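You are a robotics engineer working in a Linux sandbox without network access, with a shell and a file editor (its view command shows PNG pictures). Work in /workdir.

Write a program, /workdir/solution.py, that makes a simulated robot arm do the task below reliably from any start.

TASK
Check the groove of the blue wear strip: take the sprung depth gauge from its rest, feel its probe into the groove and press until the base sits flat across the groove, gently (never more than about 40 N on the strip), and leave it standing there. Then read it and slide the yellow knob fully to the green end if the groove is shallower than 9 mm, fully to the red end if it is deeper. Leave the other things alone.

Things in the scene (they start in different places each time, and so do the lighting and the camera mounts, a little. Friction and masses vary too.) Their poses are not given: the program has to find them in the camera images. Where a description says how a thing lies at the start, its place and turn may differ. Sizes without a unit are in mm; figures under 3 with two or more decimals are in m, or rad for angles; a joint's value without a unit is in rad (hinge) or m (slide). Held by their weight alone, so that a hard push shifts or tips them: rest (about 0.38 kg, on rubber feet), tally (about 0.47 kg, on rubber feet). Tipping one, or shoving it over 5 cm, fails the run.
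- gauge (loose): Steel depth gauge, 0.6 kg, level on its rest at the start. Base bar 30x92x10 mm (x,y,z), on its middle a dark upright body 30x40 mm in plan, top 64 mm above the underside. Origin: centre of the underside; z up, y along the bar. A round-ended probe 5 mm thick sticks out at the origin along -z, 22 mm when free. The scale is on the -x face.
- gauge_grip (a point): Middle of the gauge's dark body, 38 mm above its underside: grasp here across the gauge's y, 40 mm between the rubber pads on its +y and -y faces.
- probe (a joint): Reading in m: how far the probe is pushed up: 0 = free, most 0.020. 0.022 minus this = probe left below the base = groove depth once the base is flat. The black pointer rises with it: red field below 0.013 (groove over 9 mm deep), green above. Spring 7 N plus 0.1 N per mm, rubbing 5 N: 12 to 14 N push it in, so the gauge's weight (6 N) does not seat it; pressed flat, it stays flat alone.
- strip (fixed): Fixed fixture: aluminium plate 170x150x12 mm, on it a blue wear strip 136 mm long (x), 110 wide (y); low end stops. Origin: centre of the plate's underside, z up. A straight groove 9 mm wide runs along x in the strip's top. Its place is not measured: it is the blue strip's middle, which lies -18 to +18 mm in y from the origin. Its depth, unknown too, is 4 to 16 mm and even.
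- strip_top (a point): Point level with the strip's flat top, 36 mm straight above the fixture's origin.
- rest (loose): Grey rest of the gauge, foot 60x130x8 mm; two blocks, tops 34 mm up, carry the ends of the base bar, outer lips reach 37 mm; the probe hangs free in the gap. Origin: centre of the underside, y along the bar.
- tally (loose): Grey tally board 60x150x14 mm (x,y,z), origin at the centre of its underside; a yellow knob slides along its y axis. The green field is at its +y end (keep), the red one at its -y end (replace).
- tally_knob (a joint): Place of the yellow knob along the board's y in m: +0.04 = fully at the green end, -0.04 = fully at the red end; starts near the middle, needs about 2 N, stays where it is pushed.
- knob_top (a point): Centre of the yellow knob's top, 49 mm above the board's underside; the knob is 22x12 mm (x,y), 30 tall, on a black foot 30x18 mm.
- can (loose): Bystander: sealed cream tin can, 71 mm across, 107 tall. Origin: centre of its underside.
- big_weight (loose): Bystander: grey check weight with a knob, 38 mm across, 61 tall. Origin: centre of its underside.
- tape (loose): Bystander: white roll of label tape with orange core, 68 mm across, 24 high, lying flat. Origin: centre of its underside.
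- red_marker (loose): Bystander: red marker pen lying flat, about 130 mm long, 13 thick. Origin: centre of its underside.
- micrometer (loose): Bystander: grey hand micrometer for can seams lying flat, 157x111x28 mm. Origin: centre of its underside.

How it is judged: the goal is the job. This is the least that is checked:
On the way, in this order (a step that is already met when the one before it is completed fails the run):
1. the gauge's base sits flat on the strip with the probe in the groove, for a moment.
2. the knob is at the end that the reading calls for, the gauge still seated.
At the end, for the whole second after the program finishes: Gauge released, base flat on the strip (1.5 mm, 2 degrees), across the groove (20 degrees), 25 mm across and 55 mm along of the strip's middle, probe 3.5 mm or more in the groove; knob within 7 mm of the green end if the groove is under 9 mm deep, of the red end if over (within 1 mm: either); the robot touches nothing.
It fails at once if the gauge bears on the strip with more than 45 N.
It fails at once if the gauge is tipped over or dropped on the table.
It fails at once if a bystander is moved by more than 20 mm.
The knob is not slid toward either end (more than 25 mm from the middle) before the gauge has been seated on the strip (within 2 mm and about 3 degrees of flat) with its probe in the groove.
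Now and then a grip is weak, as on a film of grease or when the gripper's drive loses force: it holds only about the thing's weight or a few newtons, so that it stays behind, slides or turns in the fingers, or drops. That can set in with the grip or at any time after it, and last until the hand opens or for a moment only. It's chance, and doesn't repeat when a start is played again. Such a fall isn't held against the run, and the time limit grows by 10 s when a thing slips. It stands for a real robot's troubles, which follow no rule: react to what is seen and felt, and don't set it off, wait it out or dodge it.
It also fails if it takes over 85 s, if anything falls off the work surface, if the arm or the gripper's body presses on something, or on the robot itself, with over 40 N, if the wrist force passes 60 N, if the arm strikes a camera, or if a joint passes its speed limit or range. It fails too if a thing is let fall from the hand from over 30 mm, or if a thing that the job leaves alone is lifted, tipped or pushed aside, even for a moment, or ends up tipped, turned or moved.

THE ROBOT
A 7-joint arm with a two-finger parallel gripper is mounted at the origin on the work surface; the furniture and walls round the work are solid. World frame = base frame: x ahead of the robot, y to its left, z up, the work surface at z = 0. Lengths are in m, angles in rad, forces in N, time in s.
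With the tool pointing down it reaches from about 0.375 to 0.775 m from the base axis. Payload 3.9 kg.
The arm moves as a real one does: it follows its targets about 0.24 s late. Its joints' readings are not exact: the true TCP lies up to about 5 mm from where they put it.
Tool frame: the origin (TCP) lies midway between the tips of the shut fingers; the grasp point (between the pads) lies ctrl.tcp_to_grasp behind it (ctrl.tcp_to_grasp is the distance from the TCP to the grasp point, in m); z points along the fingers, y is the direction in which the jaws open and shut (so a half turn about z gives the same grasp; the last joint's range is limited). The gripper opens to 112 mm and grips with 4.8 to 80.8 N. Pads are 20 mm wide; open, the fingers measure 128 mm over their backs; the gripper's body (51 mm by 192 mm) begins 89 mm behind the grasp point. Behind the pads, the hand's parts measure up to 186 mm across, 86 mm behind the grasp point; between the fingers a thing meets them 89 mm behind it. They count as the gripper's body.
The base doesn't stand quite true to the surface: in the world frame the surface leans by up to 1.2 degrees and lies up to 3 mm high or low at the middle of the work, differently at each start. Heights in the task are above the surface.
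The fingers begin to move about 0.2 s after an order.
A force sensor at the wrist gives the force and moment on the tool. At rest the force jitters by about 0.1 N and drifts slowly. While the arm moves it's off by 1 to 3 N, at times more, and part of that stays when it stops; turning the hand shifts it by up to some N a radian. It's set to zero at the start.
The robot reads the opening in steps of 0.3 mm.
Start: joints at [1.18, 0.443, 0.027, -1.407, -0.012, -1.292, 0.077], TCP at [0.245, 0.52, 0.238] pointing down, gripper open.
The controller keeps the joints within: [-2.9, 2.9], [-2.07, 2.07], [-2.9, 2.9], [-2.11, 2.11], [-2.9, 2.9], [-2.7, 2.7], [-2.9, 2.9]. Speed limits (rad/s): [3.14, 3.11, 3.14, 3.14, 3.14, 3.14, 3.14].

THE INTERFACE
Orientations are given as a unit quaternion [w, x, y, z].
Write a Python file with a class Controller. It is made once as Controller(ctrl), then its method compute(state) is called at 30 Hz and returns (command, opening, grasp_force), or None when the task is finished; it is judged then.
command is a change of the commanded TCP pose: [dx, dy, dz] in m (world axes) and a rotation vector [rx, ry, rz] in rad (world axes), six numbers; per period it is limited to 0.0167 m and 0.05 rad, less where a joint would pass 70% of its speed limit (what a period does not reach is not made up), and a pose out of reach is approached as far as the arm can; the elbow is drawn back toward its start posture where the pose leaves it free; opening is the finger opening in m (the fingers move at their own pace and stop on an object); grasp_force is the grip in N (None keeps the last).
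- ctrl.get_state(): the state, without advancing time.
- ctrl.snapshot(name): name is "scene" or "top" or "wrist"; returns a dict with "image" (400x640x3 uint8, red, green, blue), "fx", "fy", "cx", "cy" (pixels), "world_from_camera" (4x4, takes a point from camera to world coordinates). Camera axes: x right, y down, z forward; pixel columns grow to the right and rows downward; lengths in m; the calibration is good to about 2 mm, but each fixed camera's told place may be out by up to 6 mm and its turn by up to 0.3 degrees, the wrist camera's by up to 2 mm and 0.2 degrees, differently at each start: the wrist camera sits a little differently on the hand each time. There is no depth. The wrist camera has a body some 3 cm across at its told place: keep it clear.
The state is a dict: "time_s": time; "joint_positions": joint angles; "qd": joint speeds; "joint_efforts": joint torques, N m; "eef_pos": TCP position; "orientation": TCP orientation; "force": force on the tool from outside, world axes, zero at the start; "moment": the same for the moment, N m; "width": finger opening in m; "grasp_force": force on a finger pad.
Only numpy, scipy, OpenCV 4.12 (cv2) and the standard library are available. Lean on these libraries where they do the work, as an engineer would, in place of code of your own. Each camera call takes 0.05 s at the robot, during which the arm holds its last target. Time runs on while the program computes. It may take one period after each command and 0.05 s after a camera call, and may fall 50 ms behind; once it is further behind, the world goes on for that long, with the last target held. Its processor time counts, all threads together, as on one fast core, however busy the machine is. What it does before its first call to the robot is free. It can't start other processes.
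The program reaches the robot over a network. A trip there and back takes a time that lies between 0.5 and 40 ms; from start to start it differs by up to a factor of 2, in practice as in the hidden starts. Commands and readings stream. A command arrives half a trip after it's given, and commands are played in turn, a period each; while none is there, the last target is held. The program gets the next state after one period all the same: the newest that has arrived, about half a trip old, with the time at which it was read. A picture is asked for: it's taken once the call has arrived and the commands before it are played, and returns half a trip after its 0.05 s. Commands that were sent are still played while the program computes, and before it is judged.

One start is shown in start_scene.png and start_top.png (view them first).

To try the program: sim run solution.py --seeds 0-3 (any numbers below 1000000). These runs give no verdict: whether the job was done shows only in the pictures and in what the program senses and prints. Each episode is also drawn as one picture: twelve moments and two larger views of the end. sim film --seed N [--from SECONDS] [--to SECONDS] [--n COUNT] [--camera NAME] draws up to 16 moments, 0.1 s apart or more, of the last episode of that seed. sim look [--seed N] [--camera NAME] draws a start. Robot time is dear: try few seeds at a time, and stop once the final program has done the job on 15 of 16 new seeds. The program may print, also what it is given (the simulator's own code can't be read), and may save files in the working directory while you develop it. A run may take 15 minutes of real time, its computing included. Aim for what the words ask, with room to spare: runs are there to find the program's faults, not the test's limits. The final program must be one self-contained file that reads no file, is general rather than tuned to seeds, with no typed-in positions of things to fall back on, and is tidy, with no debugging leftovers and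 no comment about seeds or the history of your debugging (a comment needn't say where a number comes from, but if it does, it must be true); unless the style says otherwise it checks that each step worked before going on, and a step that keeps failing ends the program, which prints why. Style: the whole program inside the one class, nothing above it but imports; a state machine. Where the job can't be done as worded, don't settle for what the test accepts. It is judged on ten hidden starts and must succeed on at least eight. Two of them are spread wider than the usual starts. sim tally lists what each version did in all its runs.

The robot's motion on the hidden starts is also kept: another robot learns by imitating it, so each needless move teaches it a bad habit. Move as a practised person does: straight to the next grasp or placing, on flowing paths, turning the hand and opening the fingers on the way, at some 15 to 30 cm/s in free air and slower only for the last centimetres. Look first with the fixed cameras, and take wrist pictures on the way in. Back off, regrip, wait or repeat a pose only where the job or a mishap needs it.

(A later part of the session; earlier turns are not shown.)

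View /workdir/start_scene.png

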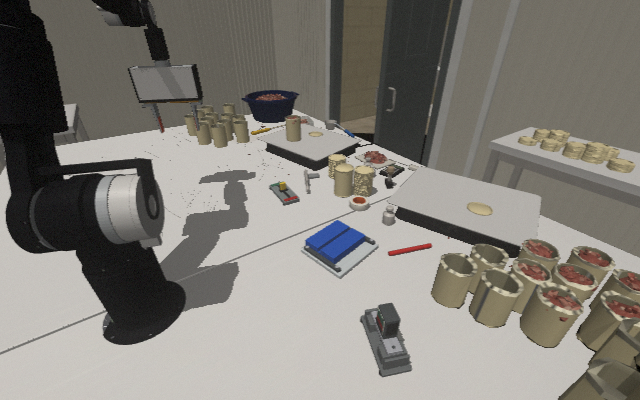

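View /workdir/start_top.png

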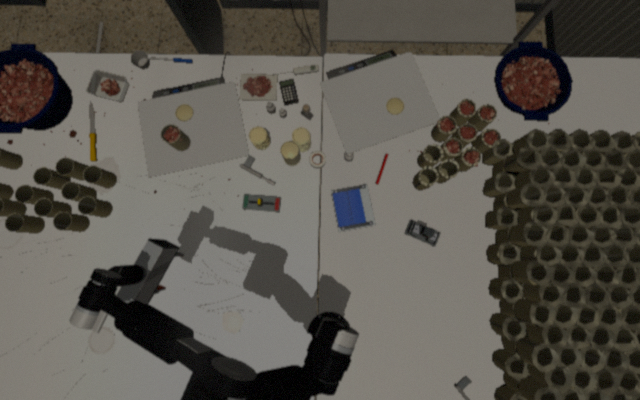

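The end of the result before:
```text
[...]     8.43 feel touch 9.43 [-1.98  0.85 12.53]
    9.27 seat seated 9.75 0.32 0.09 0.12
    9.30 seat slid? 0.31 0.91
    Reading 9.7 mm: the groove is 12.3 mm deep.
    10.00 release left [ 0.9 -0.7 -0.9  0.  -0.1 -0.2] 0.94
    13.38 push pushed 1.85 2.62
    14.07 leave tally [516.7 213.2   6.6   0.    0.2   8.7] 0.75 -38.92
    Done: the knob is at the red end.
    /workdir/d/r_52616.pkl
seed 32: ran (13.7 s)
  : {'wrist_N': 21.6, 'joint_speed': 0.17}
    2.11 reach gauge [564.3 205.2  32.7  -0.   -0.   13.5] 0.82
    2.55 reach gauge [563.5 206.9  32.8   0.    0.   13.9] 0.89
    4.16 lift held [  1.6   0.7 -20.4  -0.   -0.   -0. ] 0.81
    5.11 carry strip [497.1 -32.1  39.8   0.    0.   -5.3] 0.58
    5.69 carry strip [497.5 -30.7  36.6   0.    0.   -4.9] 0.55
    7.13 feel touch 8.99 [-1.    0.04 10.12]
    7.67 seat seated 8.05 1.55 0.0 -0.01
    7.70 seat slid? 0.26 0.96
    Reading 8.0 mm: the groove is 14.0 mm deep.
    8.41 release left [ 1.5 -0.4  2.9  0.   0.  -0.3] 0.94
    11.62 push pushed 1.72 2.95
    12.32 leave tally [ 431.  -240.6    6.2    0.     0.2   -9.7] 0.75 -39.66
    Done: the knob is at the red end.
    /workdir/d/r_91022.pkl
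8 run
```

```bash
cd /workdir; cat head.part; cat hook.part
```

```bash
cd /workdir; cat vis.part; cat ed.py; sim tally
```

```text
import itertools

import cv2
import numpy as np
from scipy.interpolate import BSpline
from scipy.spatial.transform import Rotation


class Controller:
    """Seats the depth gauge in the strip's groove, reads it and sets the tally knob.

    A state machine. Each state is a generator that yields once a period and returns the next state:

        locate > reach > grip > lift > carry > feel > seat > release > to_knob > push > leave

    Mishaps go through set_back, step_aside and regrip. The reading is how far the probe is pushed
    up, taken as the hand's travel from the probe's touch to the base lying flat.

    Hand poses are [x, y, z, roll, pitch, yaw] of the TCP, all angles zero with the fingers pointing down.
    """

    PERIOD = 1 / 30
    LAG = 0.28                              # from a command to the reading that shows it, s
    REACH = (0.375, 0.775)
    FLIP = Rotation.from_euler("x", np.pi)
    SENSOR_HEIGHT = 0.183                   # of the force sensor above the TCP
    TRIES = 4

    STRIP_TOP = 0.036
    REST_TOP = 0.034
    GRIP_HEIGHT = 0.038
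    PROBE = 0.022
    HIGHEST_READING = 0.0193                # above this the probe stands beside the groove
    UNFELT_TRAVEL = 0.0006                  # of the probe, found by touching the strip's top and the groove's floor
    WEAR_LIMIT = 0.009
    KNOB_TOP = 0.049
    KNOB_END = 0.040
    KNOB_THICKNESS = 0.012

    CLOSING_FORCE = 30.0
    HOLDING_FORCE = 75.0
    PRESSING_FORCE = 11.0
    GAUGE_OPENING = 0.070
    KNOB_OPENING = 0.030
    TOUCH_FORCE = 8.0                       # forces between gauge and strip, N
    PROBE_FORCE = 14.0
    MOST_FORCE = 30.0

    AREA = ((0.25, 0.85), (-0.6, 0.6))      # x and y range of the plan view
    CELL = 0.004
    WRIST_VIEW = (636, 287)                 # the gripper's body hides the rows below
    UNSIGHTED, SIGHTED = 0.02, 0.004        # doubt about a place before and after a wrist picture
    UPRIGHT = (0.01, 0.01, 0.01, 0.005, 0.005, 0.1)         # expected spread of a pose: shift, turn

    def __init__(self, ctrl):
        cv2.setNumThreads(1)
        self._build_models()
        self.ctrl = ctrl
        self.state = ctrl.get_state()
        self.sent = self._hand_pose()
        self.target = self.sent.copy()
        self.speed = 0.0
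        self.opening, self.grip_force = self.state["width"], self.CLOSING_FORCE
        self.failures = {}
        self.on_rest = True
        self.aside = 0.0
        self.phase, self.steps = "locate", self._locate()

    def compute(self, state):
        self.state = state
        while self.phase:
            try:
                next(self.steps)
                return self._command(), self.opening, self.grip_force
            except StopIteration as finished:
                self.phase = finished.value
                self.steps = self.phase and getattr(self, "_" + self.phase)()
        return None

    def _retry(self, reason, phase):
        """Go on with `phase` after a failed step, or end the program if that step keeps failing."""
        self.failures[reason] = self.failures.get(reason, 0) + 1
        if self.failures[reason] >= self.TRIES:
            return self._give_up(reason)
        print(f"{self.state['time_s']:.1f} s: {reason}; trying again.")
        return phase

    @staticmethod
    def _give_up(reason):
        print(f"Giving up: {reason}.")

    # ------------------------------------------------------------------ states

    def _locate(self):
        top, scene, wrist = (self.ctrl.snapshot(name) for name in ("top", "scene", "wrist"))
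        self.camera_from_hand = np.linalg.inv(wrist["world_from_camera"]) @ self._hand_frame()
        self.strip, self.tally, self.cans = self._find_strip(top), self._find_tally(top), self._find_cans(top)
        found = [frame for frame in (self.strip, self.tally) if frame is not None]
        self.gauge = self._find_gauge(top, scene, found)
        self.knob = 0.0
        yield
        if len(found) < 2 or self.gauge is None:
            return self._retry("the fixed cameras do not show the strip, the tally and the gauge", "locate")
        return "reach"

    def _reach(self):
        self.opening = self.GAUGE_OPENING
        goal = self._grasp_pose()
        above = goal[:3] + (0, 0, 0.16)
        self._plan([self._round_base(self.target[:3], above), above, goal[:3] + (0, 0, 0.09)], goal, slow=0.06)
        if not (yield from self._approach(self._look_at_gauge, self._grasp_pose, (0.15, 0.09), 0.075)):
            return self._retry("the wrist camera does not find the gauge", "over_gauge")
        if not (yield from self._move_until(lambda: self._gap() < 0.004)):
            return self._retry("the hand does not get to the gauge", "over_gauge")
        return "grip"

    def _grip(self):
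        """Close lightly and ease upward meanwhile: squaring the gauge presses its bar on what it stands on."""
        self.unladen = self.state["force"][2]
        self.opening, self.grip_force = 0.0, self.CLOSING_FORCE
        yield from self._wait_until(lambda: self.state["width"] < 0.064, 1.0)
        self.target[2] += 0.002
        firm = yield from self._wait_until(lambda: self.state["grasp_force"] > 0.7 * self.CLOSING_FORCE, 0.8)
        x, _, z = (np.linalg.inv(self._hand_frame()) @ self.gauge)[:3, 3]
        self.held = self._frame((x, 0, z))
        if not (firm and self._holding()):
            return self._retry("the grip on the gauge is not firm", "regrip")
        return "lift" if self.on_rest else "step_aside"

    def _lift(self):
        """Start on the way to the groove, straight up until the gauge is felt and seen to come along."""
        start, goal = self.target[:3].copy(), self._hover_pose()
        line = np.linspace(start[:2], goal[:2], 30)
        blocked = np.any(np.linalg.norm(line[:, None] - self.cans, axis=2) < 0.06)
        up = np.array([0, 0, 0.075 if blocked else 0.0])
        self.speed = 0.0
        self._plan([start + up + (0, 0, 0.035), start + up + (0, 0, 0.08), goal[:3] + up + (0, 0, 0.055),
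                    goal[:3] + up / 2 + (0, 0, 0.025)], goal, slow=0.05, end=0.025)
        for rise, force in ((0, self.CLOSING_FORCE), (0.008, self.HOLDING_FORCE)):
            self.grip_force = force
            yield from self._move_until(lambda: self.state["eef_pos"][2] > start[2] + rise,
                                        self.marks[-1] - 0.06, guard=False)
        gripped = self.held[2, 3]
        self.note("weight", self._weight(), self.state["grasp_force"])
        if (self._weight() < 3.5 or not self._look_at_held(self.ctrl.snapshot("wrist"), fresh=True)
                or self.held[2, 3] < gripped - 0.006):
            return self._retry("the gauge does not come up with the hand", "set_back")
        return "carry"

    def _carry(self):
        sighted = yield from self._approach(self._look_at_strip, self._hover_pose, (0.12, 0.045), 0.02,
                                            lambda: not self._holding())
        if not self._holding():
            return "dropped"
        if not sighted:
            return self._give_up("the wrist camera does not find the strip and the gauge above it")
        self.on_rest = False
        yield from self._move_until(lambda: self.travelled > self.marks[-1] - 1e-4)
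        return "feel"

    def _feel(self):
        """Lower the probe over the groove's middle, yielding to its walls, until the probe stands on something."""
        self.goal = self._seat_pose()
        flat = self.goal[2]
        clear = flat + self.PROBE + 0.002
        across = self.strip[:3, 1]
        deadline = self.state["time_s"] + 8
        wrenches, last = [], (0.0, self.state["eef_pos"][2])
        while True:
            z = self.state["eef_pos"][2]
            if not self._holding():
                return "dropped"
            if self.state["time_s"] > deadline:
                return self._retry("the hand does not get the probe to the groove", "step_aside")
            if z > clear or not wrenches:
                wrenches.append(np.r_[self.state["force"], self.state["moment"]])
                self.tare = np.median(wrenches[-6:], axis=0)
                self.trusted = self.unladen - self.tare[2] > 3 and abs(self.goal[4]) < np.radians(2)
                self.tare[2] = min(self.tare[2], self.unladen - 4.5)
            force, _ = self._contact()
            if force[2] > self.TOUCH_FORCE or z < flat:
                break
            last = force[2], z
            self.goal[:3] += across * self._give(force @ across)
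            error = (self.goal[:3] - self.state["eef_pos"]) @ across
            aim = self.goal + np.r_[np.clip(0.7 * error, -0.0015, 0.0015) * across, 0, 0, 0]
            height = self.target[2]
            if abs(error) < 0.0012 or height > clear or z < flat + self.PROBE:
                height = max(height - 0.025 * self.PERIOD, min(flat + 0.003, z - 0.004))
            self.target += 0.3 * (aim - self.target)
            self.target[2] = height
            yield
        self.touch = np.interp(self.TOUCH_FORCE, (last[0], force[2]), (last[1], z)) if z >= flat else z
        self.grip_force = self.PRESSING_FORCE
        self.note("touch", (self.touch - flat) * 1000, force)
        if self.touch > flat + self.PROBE + 0.0005:
            self.target[2] = z
            yield
            shot = self.ctrl.snapshot("wrist")
            if self._has_slid(shot):
                self._look_at_held(shot)
            if self.touch > self._seat_pose()[2] + self.PROBE + 0.0005:
                return self._missed_groove()
        return "seat"

    def _seat(self):
        """Push the probe in until the base lies flat, and take the reading.

        The arm is too stiff and too late to hold a force. The light grip does it instead: it gives way
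        before the strip is overloaded, and lets the base settle on both its ends.
        """
        flat = self._seat_pose()[2]
        across = self.strip[:3, 1]
        deadline = self.state["time_s"] + 20
        landed, probe_moment = None, self._contact()[1]
        while True:
            force, moment = self._contact()
            z = self.state["eef_pos"][2]
            if self.state["time_s"] > deadline or z < flat - 0.045 or not self._holding():
                return self._give_up("the gauge's base does not come to bear on the strip")
            base_load = force[2] - self.PROBE_FORCE
            slid_down = z < flat - 0.006
            if base_load > 2.5:
                landed = landed or z
                level = self.trusted and base_load > 6 and abs(moment - probe_moment) < 0.022 * base_load
                settled = z < landed - (0.0008 if self.trusted else 0.003)
                if level or settled or slid_down or force[2] > self.MOST_FORCE:
                    break
            elif base_load < 0.5:
                landed = None
                probe_moment += 0.2 * (moment - probe_moment)
            speed = np.interp(self.target[2] - flat, (-0.012, -0.008, 0, 0.003), (0.004, 0.006, 0.006, 0.025))
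            self.target[2] -= speed * self.PERIOD
            self.target[:3] += across * self._give(force @ across)
            self.extra = (force[2], moment - probe_moment)
            yield
        # While the base settles about the end that landed first, its middle sinks about half as far as the hand.
        reading = self.touch - landed + min(landed - z, 0.001) / 2 + self.UNFELT_TRAVEL
        self.note("seated", reading * 1000, (landed - flat) * 1000, (landed - z) * 1000, moment - probe_moment)
        self.target[2] = z + (0.006 if slid_down else 0.002)
        if reading > self.HIGHEST_READING and not slid_down:
            return self._missed_groove()
        self.opening = self.GAUGE_OPENING
        self.gauge = self._frame(self._at(self._hand_frame(), self.held[:3, 3]), self._yaw(self.strip))
        self.gauge[2, 3] = self.strip[2, 3]
        yield
        if slid_down or not self.trusted or self._has_slid(self.ctrl.snapshot("wrist"), landed):
            return self._retry("the gauge slid in the fingers, which spoils the reading", "regrip")
        depth = self.PROBE - reading
        self.verdict = 1 if depth < self.WEAR_LIMIT else -1
        print(f"Reading {1000 * reading:.1f} mm: the groove is {1000 * depth:.1f} mm deep.")
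        return "release"

    def _release(self):
        self.opening = self.GAUGE_OPENING
        if not (yield from self._wait_until(lambda: self.state["width"] > 0.044, 1.5)):
            return self._retry("the fingers do not open", "release")
        start, goal = self.target[:3].copy(), self._knob_pose()
        self.speed = 0.0
        self._plan([start + (0, 0, 0.05), start + (0, 0, 0.10), (*goal[:2], start[2] + 0.09), goal[:3] + (0, 0, 0.04)],
                   goal, slow=0.08)
        yield from self._move_until(lambda: self.state["eef_pos"][2] > start[2] + 0.015)
        frame, agreement = self._fit(self.ctrl.snapshot("wrist"), self.gauge_edges, self.gauge, self.UPRIGHT)
        self.note("left", np.linalg.inv(self.strip) @ frame, agreement)
        if agreement < 0.35 or np.linalg.norm(frame[:3, 3] - self.gauge[:3, 3]) > 0.008:
            return self._retry("the gauge did not stay seated", "regrip")
        yield from self._move_until(lambda: self.state["eef_pos"][2] > start[2] + 0.05)
        return "to_knob"

    def _to_knob(self):
        self.opening = self.KNOB_OPENING
        if not (yield from self._approach(self._look_at_tally, self._knob_pose, (0.12, 0.065), 0.05)):
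            return self._retry("the wrist camera does not find the knob", "over_knob")
        if not (yield from self._move_until(lambda: self._gap() < 0.010)):
            return self._retry("the hand does not get to the knob", "over_knob")
        return "push"

    def _push(self):
        """Slide the knob to its stop with the inside of one finger, bearing down so that the board stays put."""
        direction = self.verdict * self.tally[:3, 1]
        play = (self.KNOB_OPENING - self.KNOB_THICKNESS) / 2
        stop = self._knob_pose(self.verdict * (self.KNOB_END + play))
        goal = stop + np.r_[0.004 * direction - (0, 0, 0.013), 0, 0, 0]
        tare = self.state["force"]
        self._plan([], goal, slow=0.03, cruise=0.06)
        yield from self._move_until(lambda: (self.state["eef_pos"] - stop[:3]) @ direction > 0.0015
                                    or (tare - self.state["force"]) @ direction > 6)
        self.note("pushed", (self.state["eef_pos"] - stop[:3]) @ direction * 1000, (tare - self.state["force"]) @ direction)
        self.knob = self.verdict * self.KNOB_END
        self.target[:3] = self.state["eef_pos"]
        return "leave"

    def _leave(self):
        self.speed = 0.0
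        free = self.target[:3] - 0.007 * self.verdict * self.tally[:3, 1]
        self._plan([free], np.r_[free + (0, 0, 0.06), self.target[3:]])
        yield from self._move_until(lambda: self._gap() < 0.01)
        if not self._look_at_tally(self.ctrl.snapshot("wrist"), self.UNSIGHTED) or self.verdict * self.knob < self.KNOB_END - 0.0035:
< truncated lines 299-300 >
...Done: the knob is at the {'green' if self.verdict > 0 else 'red'} end.")
        return None

    # ------------------------------------------------------------------ states after a mishap

    def _set_back(self):
        """Lower a gauge that is sliding out of the fingers until its rest carries it."""
        self.target[:2], self.target[2] = self._grasp_pose()[:2], self.state["eef_pos"][2]
        while self._weight() > 1.5 and self.target[2] > self._grasp_pose()[2] - 0.005:
            self.target[2] -= 0.02 * self.PERIOD
            yield
        self.target[2] = self.state["eef_pos"][2]
        return "regrip"

    def _regrip(self):
        """Let go of the standing gauge and look at it, to take it afresh."""
        self.opening = self.GAUGE_OPENING
        yield from self._wait_until(lambda: self.state["width"] > self.GAUGE_OPENING - 0.01, 1.5)
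        return "astride" if self._look_at_gauge(self.ctrl.snapshot("wrist"), self.SIGHTED) else "over_gauge"

    def _over_gauge(self):
        """Look for the gauge from above, where the fingers do not hide it."""
        self.opening, self.speed = self.GAUGE_OPENING, 0.0
        goal = self._grasp_pose() + (0, 0, 0.09, 0, 0, 0)
        self._plan([(*self.target[:2], goal[2])], goal)
        yield from self._move_until(lambda: self._gap() < 0.01, guard=False)
        if not self._look_at_gauge(self.ctrl.snapshot("wrist"), self.UNSIGHTED):
            return self._retry("the gauge is not standing where it was left", "over_gauge")
        return "astride"

    def _astride(self):
        goal = self._grasp_pose()
        self.speed = 0.0
        self._plan([(*goal[:2], self.target[2])], goal, slow=0.06)
        if not (yield from self._move_until(lambda: self._gap() < 0.003)):
            return self._retry("the hand does not get to the gauge", "over_gauge")
        return "grip"

    def _missed_groove(self):
        """Choose the next place to try, on alternate sides and further out each time."""
        self.aside = -self.aside if self.aside > 0 else 0.0035 - self.aside
        return self._retry("the probe missed the groove", "step_aside")

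    def _step_aside(self):
        """Raise the probe just clear of the strip, over the place to try next."""
        goal = self._hover_pose()
        self.speed, self.grip_force = 0.0, self.CLOSING_FORCE
        self._plan([(*self.target[:2], goal[2])], goal, cruise=0.1)
        yield from self._move_until(lambda: self._weight() > 2 or self._gap() < 0.02, guard=False)
        self.grip_force = self.HOLDING_FORCE
        yield from self._move_until(lambda: self._gap() < 0.003, guard=False)
        shot = self.ctrl.snapshot("wrist")
        self._look_at_held(shot, fresh=True)
        self._look_at_strip(shot, self.SIGHTED)
        return "feel"

    def _over_knob(self):
        goal = self._knob_pose()
        self.speed = 0.0
        self._plan([(*self.target[:2], goal[2] + 0.07), goal[:3] + (0, 0, 0.07)], goal, slow=0.08)
        yield
        return "to_knob"

    def _dropped(self):
        """The fingers have shut on nothing. Only a gauge that fell back on its rest still stands."""
        self.target = self._hand_pose()
        yield
        if self.on_rest and np.linalg.norm(self.target[:2] - self.gauge[:2, 3]) < 0.04:
            return self._retry("the gauge slipped out of the fingers", "over_gauge")
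        return self._give_up("the gauge fell out of the fingers away from its rest")

    # ------------------------------------------------------------------ goals and senses

    def _grasp_pose(self):
        point = self._at(self.gauge, (0, 0, self.GRIP_HEIGHT - self.ctrl.tcp_to_grasp))
        return np.r_[point, 0, 0, self._yaw(self.gauge)]

    def _seat_pose(self):
        """The hand's pose with the gauge, as it is held, flat across the middle of the groove."""
        seat = self._frame(self._at(self.strip, (0, self.aside, 0)), self._yaw(self.strip))
        hand = seat @ np.linalg.inv(self.held)
        return np.r_[hand[:3, 3], Rotation.from_matrix(hand[:3, :3]).as_euler("xyz")]

    def _hover_pose(self):
        return self._seat_pose() + (0, 0, self.PROBE + 0.006, 0, 0, 0)

    def _knob_pose(self, place=None):
        """The hand astride the knob's track. The gauge's place in the hand showed where the jaws' middle is."""
        yaw = (self._yaw(self.tally) + np.pi / 2) % np.pi - np.pi / 2
        point = self._at(self.tally, (0, self.knob if place is None else place, self.KNOB_TOP - 0.011))
        return np.r_[self._at(self._frame(point, yaw), (0, -self.held[1, 3], 0)), 0, 0, yaw]

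    def _holding(self):
        return 0.036 < self.state["width"] < 0.044

    def _bumped(self):
        return np.linalg.norm(self.state["force"]) > 25

    def _weight(self):
        return self.unladen - self.state["force"][2]

    def _contact(self):
        """Force of the strip on the gauge, and its moment about the groove's line through the base's middle."""
        force, moment = self.state["force"] - self.tare[:3], self.state["moment"] - self.tare[3:]
        lever = (0, 0, self.held[2, 3] - self.SENSOR_HEIGHT)
        return force, (moment - np.cross(lever, force)) @ self.strip[:3, 0]

    def _give(self, side_force):
        """Sideways step that yields to the groove's wall."""
        return 0.0006 * (side_force - np.clip(side_force, -3, 3)) * self.PERIOD

    def _look_at_gauge(self, shot, doubt):
        edges = self.rest_edges if self.on_rest else self.gauge_edges
        frame, agreement = self._sight(shot, edges, self.gauge, doubt)
        self.note("gauge", frame, agreement)
        if agreement > 0.45:
            self.gauge = frame
        return agreement > 0.45

    def _has_slid(self, shot, landed=None):
        """Whether the gauge has moved in the fingers: by now, or by the hand's height `landed` if given."""
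        hand = shot["world_from_camera"] @ self.camera_from_hand
        if landed is not None:
            hand[2, 3] = landed
        expected = hand @ self.held
        frame, agreement = self._fit(shot, self.held_edges, expected, (1e-5, 5e-4, 5e-3, 1e-4, 1e-4, 1e-4))
        self.note("slid?", (frame[2, 3] - expected[2, 3]) * 1000, agreement)
        return agreement < 0.45 or abs(frame[2, 3] - expected[2, 3]) > 0.0012

    def _look_at_held(self, shot, fresh=False):
        """Find the gauge in the hand: near its place after a fresh grip, otherwise slid and perhaps turned."""
        hand = shot["world_from_camera"] @ self.camera_from_hand
        starts = [self.held]
        if not fresh:
            pivot = self._frame((0, 0, self.ctrl.tcp_to_grasp))
            starts = [pivot @ self._nudged(np.eye(4), (0, 0, -drop, 0, turn, 0)) @ np.linalg.inv(pivot) @ self.held
                      for drop in (0, 0.01, 0.02) for turn in (0, -0.1, 0.1)]
        spans = {0: (0.004 if fresh else 0.002, 0.001), 1: (0.003 if fresh else 0, 0.001), 2: (0.006, 0.001)}
        best, score = None, 0.5
        for i, start in enumerate(starts):
            turned = i % 3 > 0
            frame = self._search(shot, self.held_edges, hand @ start, spans)[0]
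            frame, agreement = self._fit(shot, self.held_edges, frame, (2e-3, 2e-3, 3e-3, 5e-4, 0.03 if turned else 5e-4, 1e-3))
            if agreement - 0.08 * turned > score:
                best, score = np.linalg.inv(hand) @ frame, agreement - 0.08 * turned
            if score > 0.75:
                break
        self.note("held", best if best is not None else 0, score)
        if best is not None:
            self.held = best
        return best is not None

    def _look_at_strip(self, shot, doubt):
        """Find the strip, and the gauge in the hand above it."""
        frame, agreement = self._sight(shot, self.strip_edges, self.strip, doubt)
        self.note("strip", frame, agreement)
        if agreement > 0.35:
            self.strip = self._frame(frame[:3, 3], self._yaw(frame))
        return (not self._has_slid(shot) or self._look_at_held(shot)) and agreement > 0.35

    def _look_at_tally(self, shot, doubt):
        board, agreement = self._sight(shot, self.tally_edges, self.tally, doubt)
        knob = self._find_knob(shot, board) if agreement > 0.45 else None
        self.note("tally", board, agreement, (knob or 0) * 1000)
        if knob is not None:
            self.tally, self.knob = board, knob
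        return knob is not None

    # ------------------------------------------------------------------ motion

    def _hand_pose(self):
        turn = Rotation.from_quat(self.state["orientation"], scalar_first=True) * self.FLIP
        return np.r_[self.state["eef_pos"], turn.as_euler("xyz")]

    def _hand_frame(self):
        pose = self._hand_pose()
        frame = self._frame(pose[:3])
        frame[:3, :3] = Rotation.from_euler("xyz", pose[3:]).as_matrix()
        return frame

    def _gap(self):
        return np.linalg.norm(self.goal[:3] - self.state["eef_pos"])

    def _command(self):
        """The step from the pose last sent toward the target, kept inside the limits of one period."""
        step = self.target - self.sent
        step /= max(1, np.linalg.norm(step[:3]) / 0.015, np.linalg.norm(step[3:]) / 0.045)
        turn = Rotation.from_euler("xyz", self.sent[3:] + step[3:]) * Rotation.from_euler("xyz", self.sent[3:]).inv()
        self.sent = self.sent + step
        return np.r_[step[:3], turn.as_rotvec()]

    def _round_base(self, a, b):
        """Midway between two points, moved outward if that is too close to the robot's base."""
        middle = (a + b) / 2
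        middle[:2] *= max(1, (self.REACH[0] + 0.1) / np.linalg.norm(middle[:2]))
        return middle

    def _plan(self, corners, goal, slow=0.3, end=0.0, cruise=0.3):
        """Lay a spline from the target past the corners to the goal, at most `slow` on its last centimetre."""
        points = np.array([self.target[:3], *corners, goal[:3]])
        degree = min(2, len(points) - 1)
        knots = np.r_[[0] * degree, np.linspace(0, 1, len(points) - degree + 1), [1] * degree]
        line = BSpline(knots, points, degree)(np.linspace(0, 1, 160))
        chords = np.diff(line, axis=0)
        lengths = np.linalg.norm(chords, axis=1) + 1e-9
        level = np.r_[0, np.cumsum(np.linalg.norm(chords[:, :2], axis=1) + 0.05 * lengths)]
        share = np.sin(np.pi / 2 * level / level[-1]) ** 2
        angles = self.target[3:] + share[:, None] * (goal[3:] - self.target[3:])
        self.path, self.marks = np.c_[line, angles], np.r_[0, np.cumsum(lengths)]
        bend = np.linalg.norm(np.gradient(chords / lengths[:, None], axis=0), axis=1) / lengths
        twist = np.linalg.norm(np.diff(angles, axis=0), axis=1) / lengths
        limit = np.r_[np.minimum(np.sqrt(1.0 / (bend + 1e-6)), 1.25 / (twist + 1e-6)).clip(0.02, cruise), end]
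        limit = np.where(self.marks > self.marks[-1] - 0.01, np.minimum(limit, slow), limit)
        braking = limit ** 2 + 2 * 0.6 * self.marks
        self.limits = np.sqrt(np.maximum(np.minimum.accumulate(braking[::-1])[::-1] - 2 * 0.6 * self.marks, 0))
        self.travelled, self.shift, self.goal = 0.0, np.zeros(6), goal.copy()

    def _advance(self, short_by=0.0):
        """Move the target one period along the path, blending in changes of the goal."""
        left = max(self.marks[-1] - short_by - self.travelled, 0)
        limit = max(np.interp(self.travelled, self.marks, self.limits), 0.01)
        if short_by:
            limit = min(limit, np.sqrt(2 * 0.6 * left))
        self.speed = min(self.speed + 0.8 * self.PERIOD, limit, left / self.PERIOD)
        self.travelled += self.speed * self.PERIOD
        self.shift += 0.25 * (self.goal - self.path[-1] - self.shift)
        self.target = np.array([np.interp(self.travelled, self.marks, axis) for axis in self.path.T]) + self.shift

    def _unblended(self):
        return np.linalg.norm((self.goal - self.path[-1] - self.shift)[:3])

    def _wait_until(self, done, seconds):
        deadline = self.state["time_s"] + seconds
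        while not done() and self.state["time_s"] < deadline:
            yield
        return done()

    def _move_until(self, done, short_by=0.0, guard=True):
        """Follow the path until `done`. Fails if the hand bumps into something or the path runs out."""
        idle = 0.0
        while not done():
            if guard and self._bumped():
                self.target, self.speed = self._hand_pose(), 0.0
                return False
            self._advance(short_by)
            idle += self.PERIOD if self.speed < 1e-3 else 0
            if idle > 1.0:
                return False
            yield
        return True

    def _approach(self, look, aim, gaps, short_by, abort=lambda: False):
        """Follow the path, correcting its goal from wrist pictures taken at the given distances from it.

        The last `short_by` of the path is not entered before a picture has shown the goal.
        """
        sighted = False
        for gap in (*gaps, short_by + 0.002):
            yield from self._move_until(lambda: self._gap() < gap or abort(), 0.0 if sighted else short_by)
            if abort() or self._bumped():
                return False
            if look(self.ctrl.snapshot("wrist"), self.SIGHTED if sighted else self.UNSIGHTED):
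                sighted, self.goal = True, aim()
                yield from self._move_until(lambda: self._unblended() < 0.008, short_by)
            yield self._advance(0.0 if sighted else short_by)
            if sighted and gap <= gaps[-1]:
                break
        return sighted


_Base = Controller
import pickle, os, time
np.set_printoptions(precision=4, suppress=True, linewidth=170)
class _Spy:
    def __init__(s, c, o): s.c, s.o, s.tcp_to_grasp = c, o, c.tcp_to_grasp
    def get_state(s): return s.c.get_state()
    def snapshot(s, n):
        r = s.c.snapshot(n); s.o.shots.append((n, getattr(s.o, 'phase', ''), s.o.state['time_s'], r)); return r
class Controller(_Base):
    def __init__(s, ctrl):
        s.shots, s.log, s.notes = [], [], []
        _Base.__init__(s, _Spy(ctrl, s))
        s.fn = None; s.cpu=0
    def note(s, name, *a):
        s.notes.append((name, s.phase, s.state['time_s'], len(s.shots) - 1, a))
        f = lambda x: np.r_[x[:3, 3] * 1000, np.degrees(Rotation.from_matrix(x[:3, :3]).as_euler('xyz'))].round(1) if getattr(x, 'shape', 0) == (4, 4) else np.round(x, 2)
        print('%.2f' % s.state['time_s'], s.phase, name, *[f(x) for x in a])
    def dump(s):
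        if s.fn is None:
            s.fn = '/workdir/d/r_%d.pkl' % (abs(s.shots[0][3]['world_from_camera'][0, 3]) * 1e6 % 100000); print(s.fn)
        pickle.dump((s.log, s.shots, s.notes), open(s.fn, 'wb'))
    def compute(s, st):
        p = s.phase; t0=time.process_time()
        r = _Base.compute(s, st)
        s.log.append((st, s.sent.copy(), s.phase, s.opening, getattr(s,'extra',(0,0))))
        pass
        if r is None or np.linalg.norm(st['force']) > 36: s.dump()
        return r
```

```text
    # ------------------------------------------------------------------ geometry

    @staticmethod
    def _frame(position, yaw=0.0):
        """Upright frame as a 4x4 matrix."""
        frame = np.eye(4)
        frame[:3, :3] = Rotation.from_euler("z", yaw).as_matrix()
        frame[:3, 3] = position
        return frame

    @staticmethod
    def _yaw(frame):
        return np.arctan2(frame[1, 0], frame[0, 0])

    @staticmethod
    def _at(frame, points):
        return np.asarray(points, float) @ frame[:3, :3].T + frame[:3, 3]

    @staticmethod
    def _project(shot, points):
        camera = shot["world_from_camera"]
        local = (points - camera[:3, 3]) @ camera[:3, :3]
        return local[..., :2] / local[..., 2:] * (shot["fx"], shot["fy"]) + (shot["cx"], shot["cy"])

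    # ------------------------------------------------------------------ edge models

    @staticmethod
    def _outline(corners, z, colour, closed=False):
        """Samples of a level polyline given in mm, as rows [point, tangent, colour].

        `colour` weighs red, green and blue into a value that is higher on the line's left.
        """
        corners = np.array(corners, float)
        rows = []
        for a, b in zip(corners, np.roll(corners, -1, 0) if closed else corners[1:]):
            length = np.linalg.norm(b - a)
            count = max(1, int(length / 2.5) - 1)
            for share in np.arange(1, count + 1) / (count + 1):
                rows.append([*(a + share * (b - a)) / 1000, z / 1000, *(b - a) / length, 0, *colour])
        return np.array(rows)

    def _box(self, half_x, half_y, z, colour, y=0.0):
        corners = [(half_x, y - half_y), (half_x, y + half_y), (-half_x, y + half_y), (-half_x, y - half_y)]
        return self._outline(corners, z, colour, closed=True)

    def _build_models(self):
        dark, less_red, more_red = (-0.2, -0.3, -0.5), (-0.7, -0.3, 0), (1, 0, 0)
        ring = np.linspace(0, 2 * np.pi, 14, endpoint=False)
        screw = 2.8 * np.c_[np.cos(ring), np.sin(ring)]
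        body_foot = self._outline([(13.5, -17), (13.5, 17)], 10, dark)
        body_back = self._outline([(-14.2, 17), (-14.2, -17)], 63.3, dark)
        body_sides = [self._outline([(12, 19.8), (-12, 19.8)], 63.3, less_red),
                      self._outline([(-12, -19.8), (12, -19.8)], 63.3, less_red)]
        bar_ends = [self._outline([(15, 22), (15, 46), (-15, 46)], 10, more_red),
                    self._outline([(-15, -46), (15, -46), (15, -22)], 10, more_red)]
        screws = [self._outline(screw + (0, y), 10, dark, closed=True) for y in (38, -38)]
        rest_foot = self._outline([(30, -50), (30, 50)], -26, dark)[::2]
        self.gauge_edges = np.vstack([body_foot, body_back, *bar_ends, *screws])
        self.held_edges = np.vstack([self.gauge_edges, *body_sides])
        self.rest_edges = np.vstack([self.gauge_edges, rest_foot])
        self.strip_edges = self._box(67.7, 54.7, 0, (-0.6, 0, 0.6))
        self.tally_edges = np.vstack([self._box(25, 8, 14, (-1, 1, 0), y=63),
                                      self._box(25, 8, 14, (0.6, -0.6, 0), y=-63),
                                      self._box(30, 75, 14, dark)[::3]])
        self.knob_edges = self._box(11, 6, 0, (0, 0.7, -0.7))

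    def _edge_profiles(self, shot, edges, frame, reach, exact=False):
        """Contrast across each visible model edge at half-pixel steps, and how the pose shifts it."""
        points = edges[:, :3]
        pixels = self._project(shot, self._at(frame, points))
        along = self._project(shot, self._at(frame, points + 1e-4 * edges[:, 3:6])) - pixels
        normals = along[:, ::-1] * (1, -1) / np.linalg.norm(along, axis=1, keepdims=True)
        nudges = [np.eye(3)[i] for i in range(3)] + [np.cross(np.eye(3)[i], points) for i in range(3)]
        shifts = [self._project(shot, self._at(frame, points + 1e-4 * n)) - pixels for n in nudges]
        jacobian = np.einsum("knd,nd->nk", np.array(shifts), normals) / 1e-4
        seen = np.all((pixels > 3) & (pixels < self.WRIST_VIEW), axis=1)
        if seen.sum() < 12:
            return None, None
        steps = np.arange(-2 * reach - 2, 2 * reach + 3) / 2
        grid = pixels[seen, None] + steps[:, None] * normals[seen, None]
        colours = cv2.remap(shot["image"], grid.astype(np.float32), None, cv2.INTER_LINEAR,
                            borderMode=cv2.BORDER_REPLICATE)
        if exact:       # blur acts on light, which goes about as the square of the pixel value
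            colours = colours.astype(float) ** 2 / (2 * colours.mean((1, 2), keepdims=True) + 1)
        values = np.einsum("nkc,nc->nk", colours, edges[seen, 6:])
        return (values[:, 4:] - values[:, :-4]) / 2, jacobian[seen]

    @staticmethod
    def _nudged(frame, twist):
        change = np.eye(4)
        change[:3, :3] = Rotation.from_rotvec(twist[3:]).as_matrix()
        change[:3, 3] = twist[:3]
        return frame @ change

    def _search(self, shot, edges, frame, spans, count=1):
        """The best distinct poses on a grid; `spans` maps a twist axis to its (half range, step)."""
        reach = 45
        contrast, jacobian = self._edge_profiles(shot, edges, frame, reach)
        if contrast is None:
            return [frame]
        votes = np.tanh(contrast / 8).astype(np.float32)
        votes = cv2.blur(votes, (3, 1)) + cv2.dilate(votes, np.ones((1, 7)))
        axes = [np.arange(-half, half + 1e-9, step) for half, step in spans.values()]
        twists = np.zeros((np.prod([len(a) for a in axes]), 6), np.float32)
        twists[:, list(spans)] = np.stack(np.meshgrid(*axes), -1).reshape(len(twists), -1)
        bins = np.clip(2 * (twists @ jacobian.T.astype(np.float32) + reach) + 0.5, 0, 4 * reach).astype(np.int32)
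        scores = votes.ravel()[bins + np.arange(len(votes), dtype=np.int32) * votes.shape[1]].sum(1)
        poses = []
        for _ in range(count):
            best = twists[scores.argmax()]
            poses.append(self._nudged(frame, best))
            scores[np.linalg.norm(twists[:, :2] - best[:2], axis=1) < 0.005] = -np.inf
        return poses

    def _sight(self, shot, edges, guess, doubt):
        """Find an upright thing within `doubt` of a guess. Returns the pose and the share of edges that agree."""
        close = {0: (0.003, 0.001), 1: (0.003, 0.001), 5: (0.04, 0.02)}
        starts = [guess]
        if doubt > self.SIGHTED:
            starts = self._search(shot, edges, guess, {0: (doubt, 0.002), 1: (doubt, 0.002), 5: (0.12, 0.04)}, 3)
            close[2] = (0.009, 0.003)
        fits = []
        for start in starts:
            fits.append(self._fit(shot, edges, self._search(shot, edges, start, close)[0], self.UPRIGHT))
            if fits[-1][1] > 0.6:
                break
        return max(fits, key=lambda fit: fit[1])

    def _fit(self, shot, edges, frame, spread):
        """Snap a model to the picture's edges. Returns the pose and the share of edges that agree."""
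        spread = np.asarray(spread, float)
        moved = np.zeros(6)
        for reach in (4, 3, 2):
            contrast, jacobian = self._edge_profiles(shot, edges, frame, reach, exact=True)
            if contrast is None:
                return frame, 0.0
            rows = np.arange(len(contrast))
            peak = contrast[:, 1:-1].argmax(1) + 1
            before, top, after = (contrast[rows, peak + i] for i in (-1, 0, 1))
            offsets = (peak + 0.5 * (after - before) / np.maximum(2 * top - before - after, 1e-3)) / 2 - reach
            weights = np.tanh(np.maximum(top - 1.5, 0) / 5) * (top >= np.maximum(before, after))
            offsets = np.where(weights > 0, offsets, 0)
            scaled = jacobian * spread
            step = np.zeros(6)
            for width in (reach / 2, 1.0, 0.6, 0.5):
                weighted = scaled.T * (weights / (1 + ((offsets - scaled @ step) / width) ** 2))
                step = np.linalg.solve(weighted @ scaled + np.eye(6), weighted @ offsets - moved)
            moved += step
            frame = self._nudged(frame, step * spread)
        return frame, np.mean((weights > 0.15) & (np.abs(offsets - scaled @ step) < 1.0))

    def _find_knob(self, shot, board):
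        """The knob's place along the board, or None if there is no yellow on its track."""
        x, y = np.meshgrid(np.arange(-0.014, 0.0141, 0.001), np.arange(-0.055, 0.0551, 0.001))
        pixels = self._project(shot, self._at(board, np.dstack([x, y, np.full_like(x, 0.04)])))
        red, green, blue = cv2.split(cv2.remap(shot["image"], pixels.astype(np.float32), None, cv2.INTER_LINEAR))
        yellow = (green > 35) & (blue < 0.6 * green) & (green > 0.68 * red) & (0.9 * green < red)
        if yellow.sum() < 60:
            return None
        knob = board @ self._frame((0, y[yellow].mean(), self.KNOB_TOP))
        knob = self._search(shot, self.knob_edges, knob, {1: (0.004, 0.001)})[0]
        knob, _ = self._fit(shot, self.knob_edges, knob, (1e-3, 3e-3, 5e-4, 1e-3, 1e-3, 1e-3))
        return (np.linalg.inv(board) @ knob)[1, 3]

    # ------------------------------------------------------------------ fixed cameras

    def _plan_view(self, shot, z):
        """The work area at height z seen from above (columns x, rows y), with the table as 1."""
        x, y = np.meshgrid(*(np.arange(*span, self.CELL) for span in self.AREA))
        pixels = self._project(shot, np.dstack([x, y, np.full_like(x, z)])).astype(np.float32)
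        view = cv2.remap(shot["image"], pixels, None, cv2.INTER_LINEAR).astype(np.float32)
        return view / np.median(view[::4, ::4].reshape(-1, 3), axis=0)

    def _cell_to_world(self, cell):
        return np.array(self.AREA)[:, 0] + self.CELL * np.asarray(cell)

    def _blobs(self, mask, least, most):
        """World xy of the cells of each blob whose area in mm2 lies between the bounds."""
        count, labels, stats, _ = cv2.connectedComponentsWithStats(mask.astype(np.uint8))
        areas = stats[:, cv2.CC_STAT_AREA] * (1000 * self.CELL) ** 2
        return [self._cell_to_world(np.argwhere(labels == i)[:, ::-1])
                for i in range(1, count) if least <= areas[i] <= most]

    def _find_strip(self, shot):
        red, _, blue = cv2.split(self._plan_view(shot, self.STRIP_TOP))
        for cells in self._blobs((blue > 1.7 * red) & (blue - red > 0.2), 11000, 23000):
            centre, size, angle = cv2.minAreaRect(cells.astype(np.float32))
            if 0.12 < max(size) < 0.165 and 0.095 < min(size) < 0.135:
                yaw = (angle + (90 if size[1] > size[0] else 0) + 90) % 180 - 90
                return self._frame((*centre, self.STRIP_TOP), np.radians(yaw))
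        return None

    def _find_tally(self, shot):
        """The board is where a green and a red field lie the right distance apart with yellow between."""
        view = self._plan_view(shot, 0.014)
        red, green, blue = cv2.split(view / (view.mean(2, keepdims=True) + 0.05))
        greens, reds, yellows = ([cells.mean(0) for cells in self._blobs(mask, 100, 1800)] for mask in (
            (green - red > 0.2) & (green - blue > 0.05),
            red - green > 0.45,
            (np.minimum(red, green) - blue > 0.55)))
        best, board = 0.03, None
        for g, r, y in itertools.product(greens, reds, yellows):
            misfit = abs(np.linalg.norm(g - r) - 0.126) + 0.4 * np.linalg.norm((g + r) / 2 - y)
            if misfit < best:
                best, board = misfit, self._frame((*(g + r) / 2, 0), np.arctan2(r[0] - g[0], g[1] - r[1]))
        return board

    def _find_gauge(self, top, scene, taken):
        """Match a drawing of the gauge on its rest; its dark body should show in both fixed cameras."""
        view = self._plan_view(top, 0.025)
        grey = np.minimum(view.mean(2), 1.1)
        cells = self._cell_to_world(np.dstack(np.mgrid[:len(grey), :grey.shape[1]][::-1]))
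        allowed = cv2.blur(np.ptp(view, axis=2) / (grey + 0.1), (11, 11)) < 0.2
        allowed &= np.linalg.norm(cells, axis=2) < self.REACH[1]
        for frame in taken:
            allowed &= np.linalg.norm(cells - frame[:2, 3], axis=2) > 0.07
        body = sum(cv2.erode(cv2.blur(self._plan_view(shot, 0.08).mean(2), (5, 5)), np.ones((5, 5)))
                   for shot in (top, scene))
        x, y = 1000 * self.CELL * np.mgrid[-22:23, -22:23][::-1]
        window = np.float32((np.abs(x) < 60) & (np.abs(y) < 84))
        window /= window.sum()
        contrast = np.sqrt(cv2.filter2D(grey ** 2, -1, window) - cv2.filter2D(grey, -1, window) ** 2 + 1e-3)
        best, gauge = 0.3, None
        for yaw in np.radians(np.arange(-60, 61, 6)):
            u = np.abs(x * np.cos(yaw) + y * np.sin(yaw))
            v = np.abs(y * np.cos(yaw) - x * np.sin(yaw))
            drawing = np.select([(u < 17) & (v < 22), (u < 15) & (v < 46), (u < 30) & (v < 65)],
                                [0.35, 0.75, 0.5], 1.0)
            drawing = cv2.GaussianBlur(drawing, (0, 0), 0.8)
            drawing -= (window * drawing).sum()
            drawing /= np.sqrt((window * drawing ** 2).sum())
            match = cv2.filter2D(grey, -1, np.float32(window * drawing)) / contrast - 0.3 * body
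            _, score, _, cell = cv2.minMaxLoc(match, allowed.astype(np.uint8))
            if score > best:
                best, gauge = score, self._frame((*self._cell_to_world(cell), self.REST_TOP), yaw)
        return gauge

    def _find_cans(self, shot):
        """World xy of the cream-coloured patches: the only things tall enough to catch a carried gauge."""
        red, green, blue = cv2.split(self._plan_view(shot, 0.06))
        return np.vstack([np.empty((0, 2)), *self._blobs(np.minimum(red, green) - blue > 0.08, 1200, np.inf)])
import re
def sub(s,name,new):
    a=s.index("    def %s("%name); m=re.search(r"\n    (def |# ---|@static)",s[a+10:]); b=a+10+m.start()+1 if m else len(s)
    return s[:a]+new.strip("\n")+"\n\n"+s[b:]
def rep(s,a,b):
    assert s.count(a)==1,(s.count(a),a); return s.replace(a,b)
version 1, probe0.py: 12 runs, on seeds 0-11; peak wrist force 0 N, highest fall 0 mm, largest shift of a thing to be left alone 0 mm
version 2, probe1.py: 1 runs, on seeds 1; peak wrist force 62 N, highest fall 0 mm, largest shift of a thing to be left alone 3 mm
version 3, probe1.py: 1 runs, on seeds 1; peak wrist force 1 N, highest fall 0 mm, largest shift of a thing to be left alone 0 mm
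version 4, dev.py: 2 runs, on seeds 1-2; peak wrist force 60 N, highest fall 0 mm, largest shift of a thing to be left alone 0 mm
version 5, dev.py: 4 runs, on seeds 1-4; peak wrist force 50 N, highest fall 0 mm, largest shift of a thing to be left alone 0 mm
version 6, dev.py: 4 runs, on seeds 1-4; peak wrist force 28 N, highest fall 0 mm, largest shift of a thing to be left alone 0 mm
version 7, dev.py: 8 runs, on seeds 5-12; peak wrist force 60 N, highest fall 0 mm, largest shift of a thing to be left alone 0 mm
version 8, dev.py: 8 runs, on seeds 5,7-8,11,13-16; peak wrist force 47 N, highest fall 0 mm, largest shift of a thing to be left alone 0 mm
version 9, dev.py: 4 runs, on seeds 1,8,14,16; peak wrist force 28 N, highest fall 0 mm, largest shift of a thing to be left alone 0 mm
version 10, dev.py: 12 runs, on seeds 17-28; peak wrist force 32 N, highest fall 18 mm, largest shift of a thing to be left alone 0 mm
version 11, dev.py: 4 runs, on seeds 8,14,20,26; peak wrist force 22 N, highest fall 18 mm, largest shift of a thing to be left alone 0 mm
version 12, dev.py: 8 runs, on seeds 18-19,23,26,29-32; peak wrist force 25 N, highest fall 0 mm, largest shift of a thing to be left alone 0 mm
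The program as it stands hasn't run.
```

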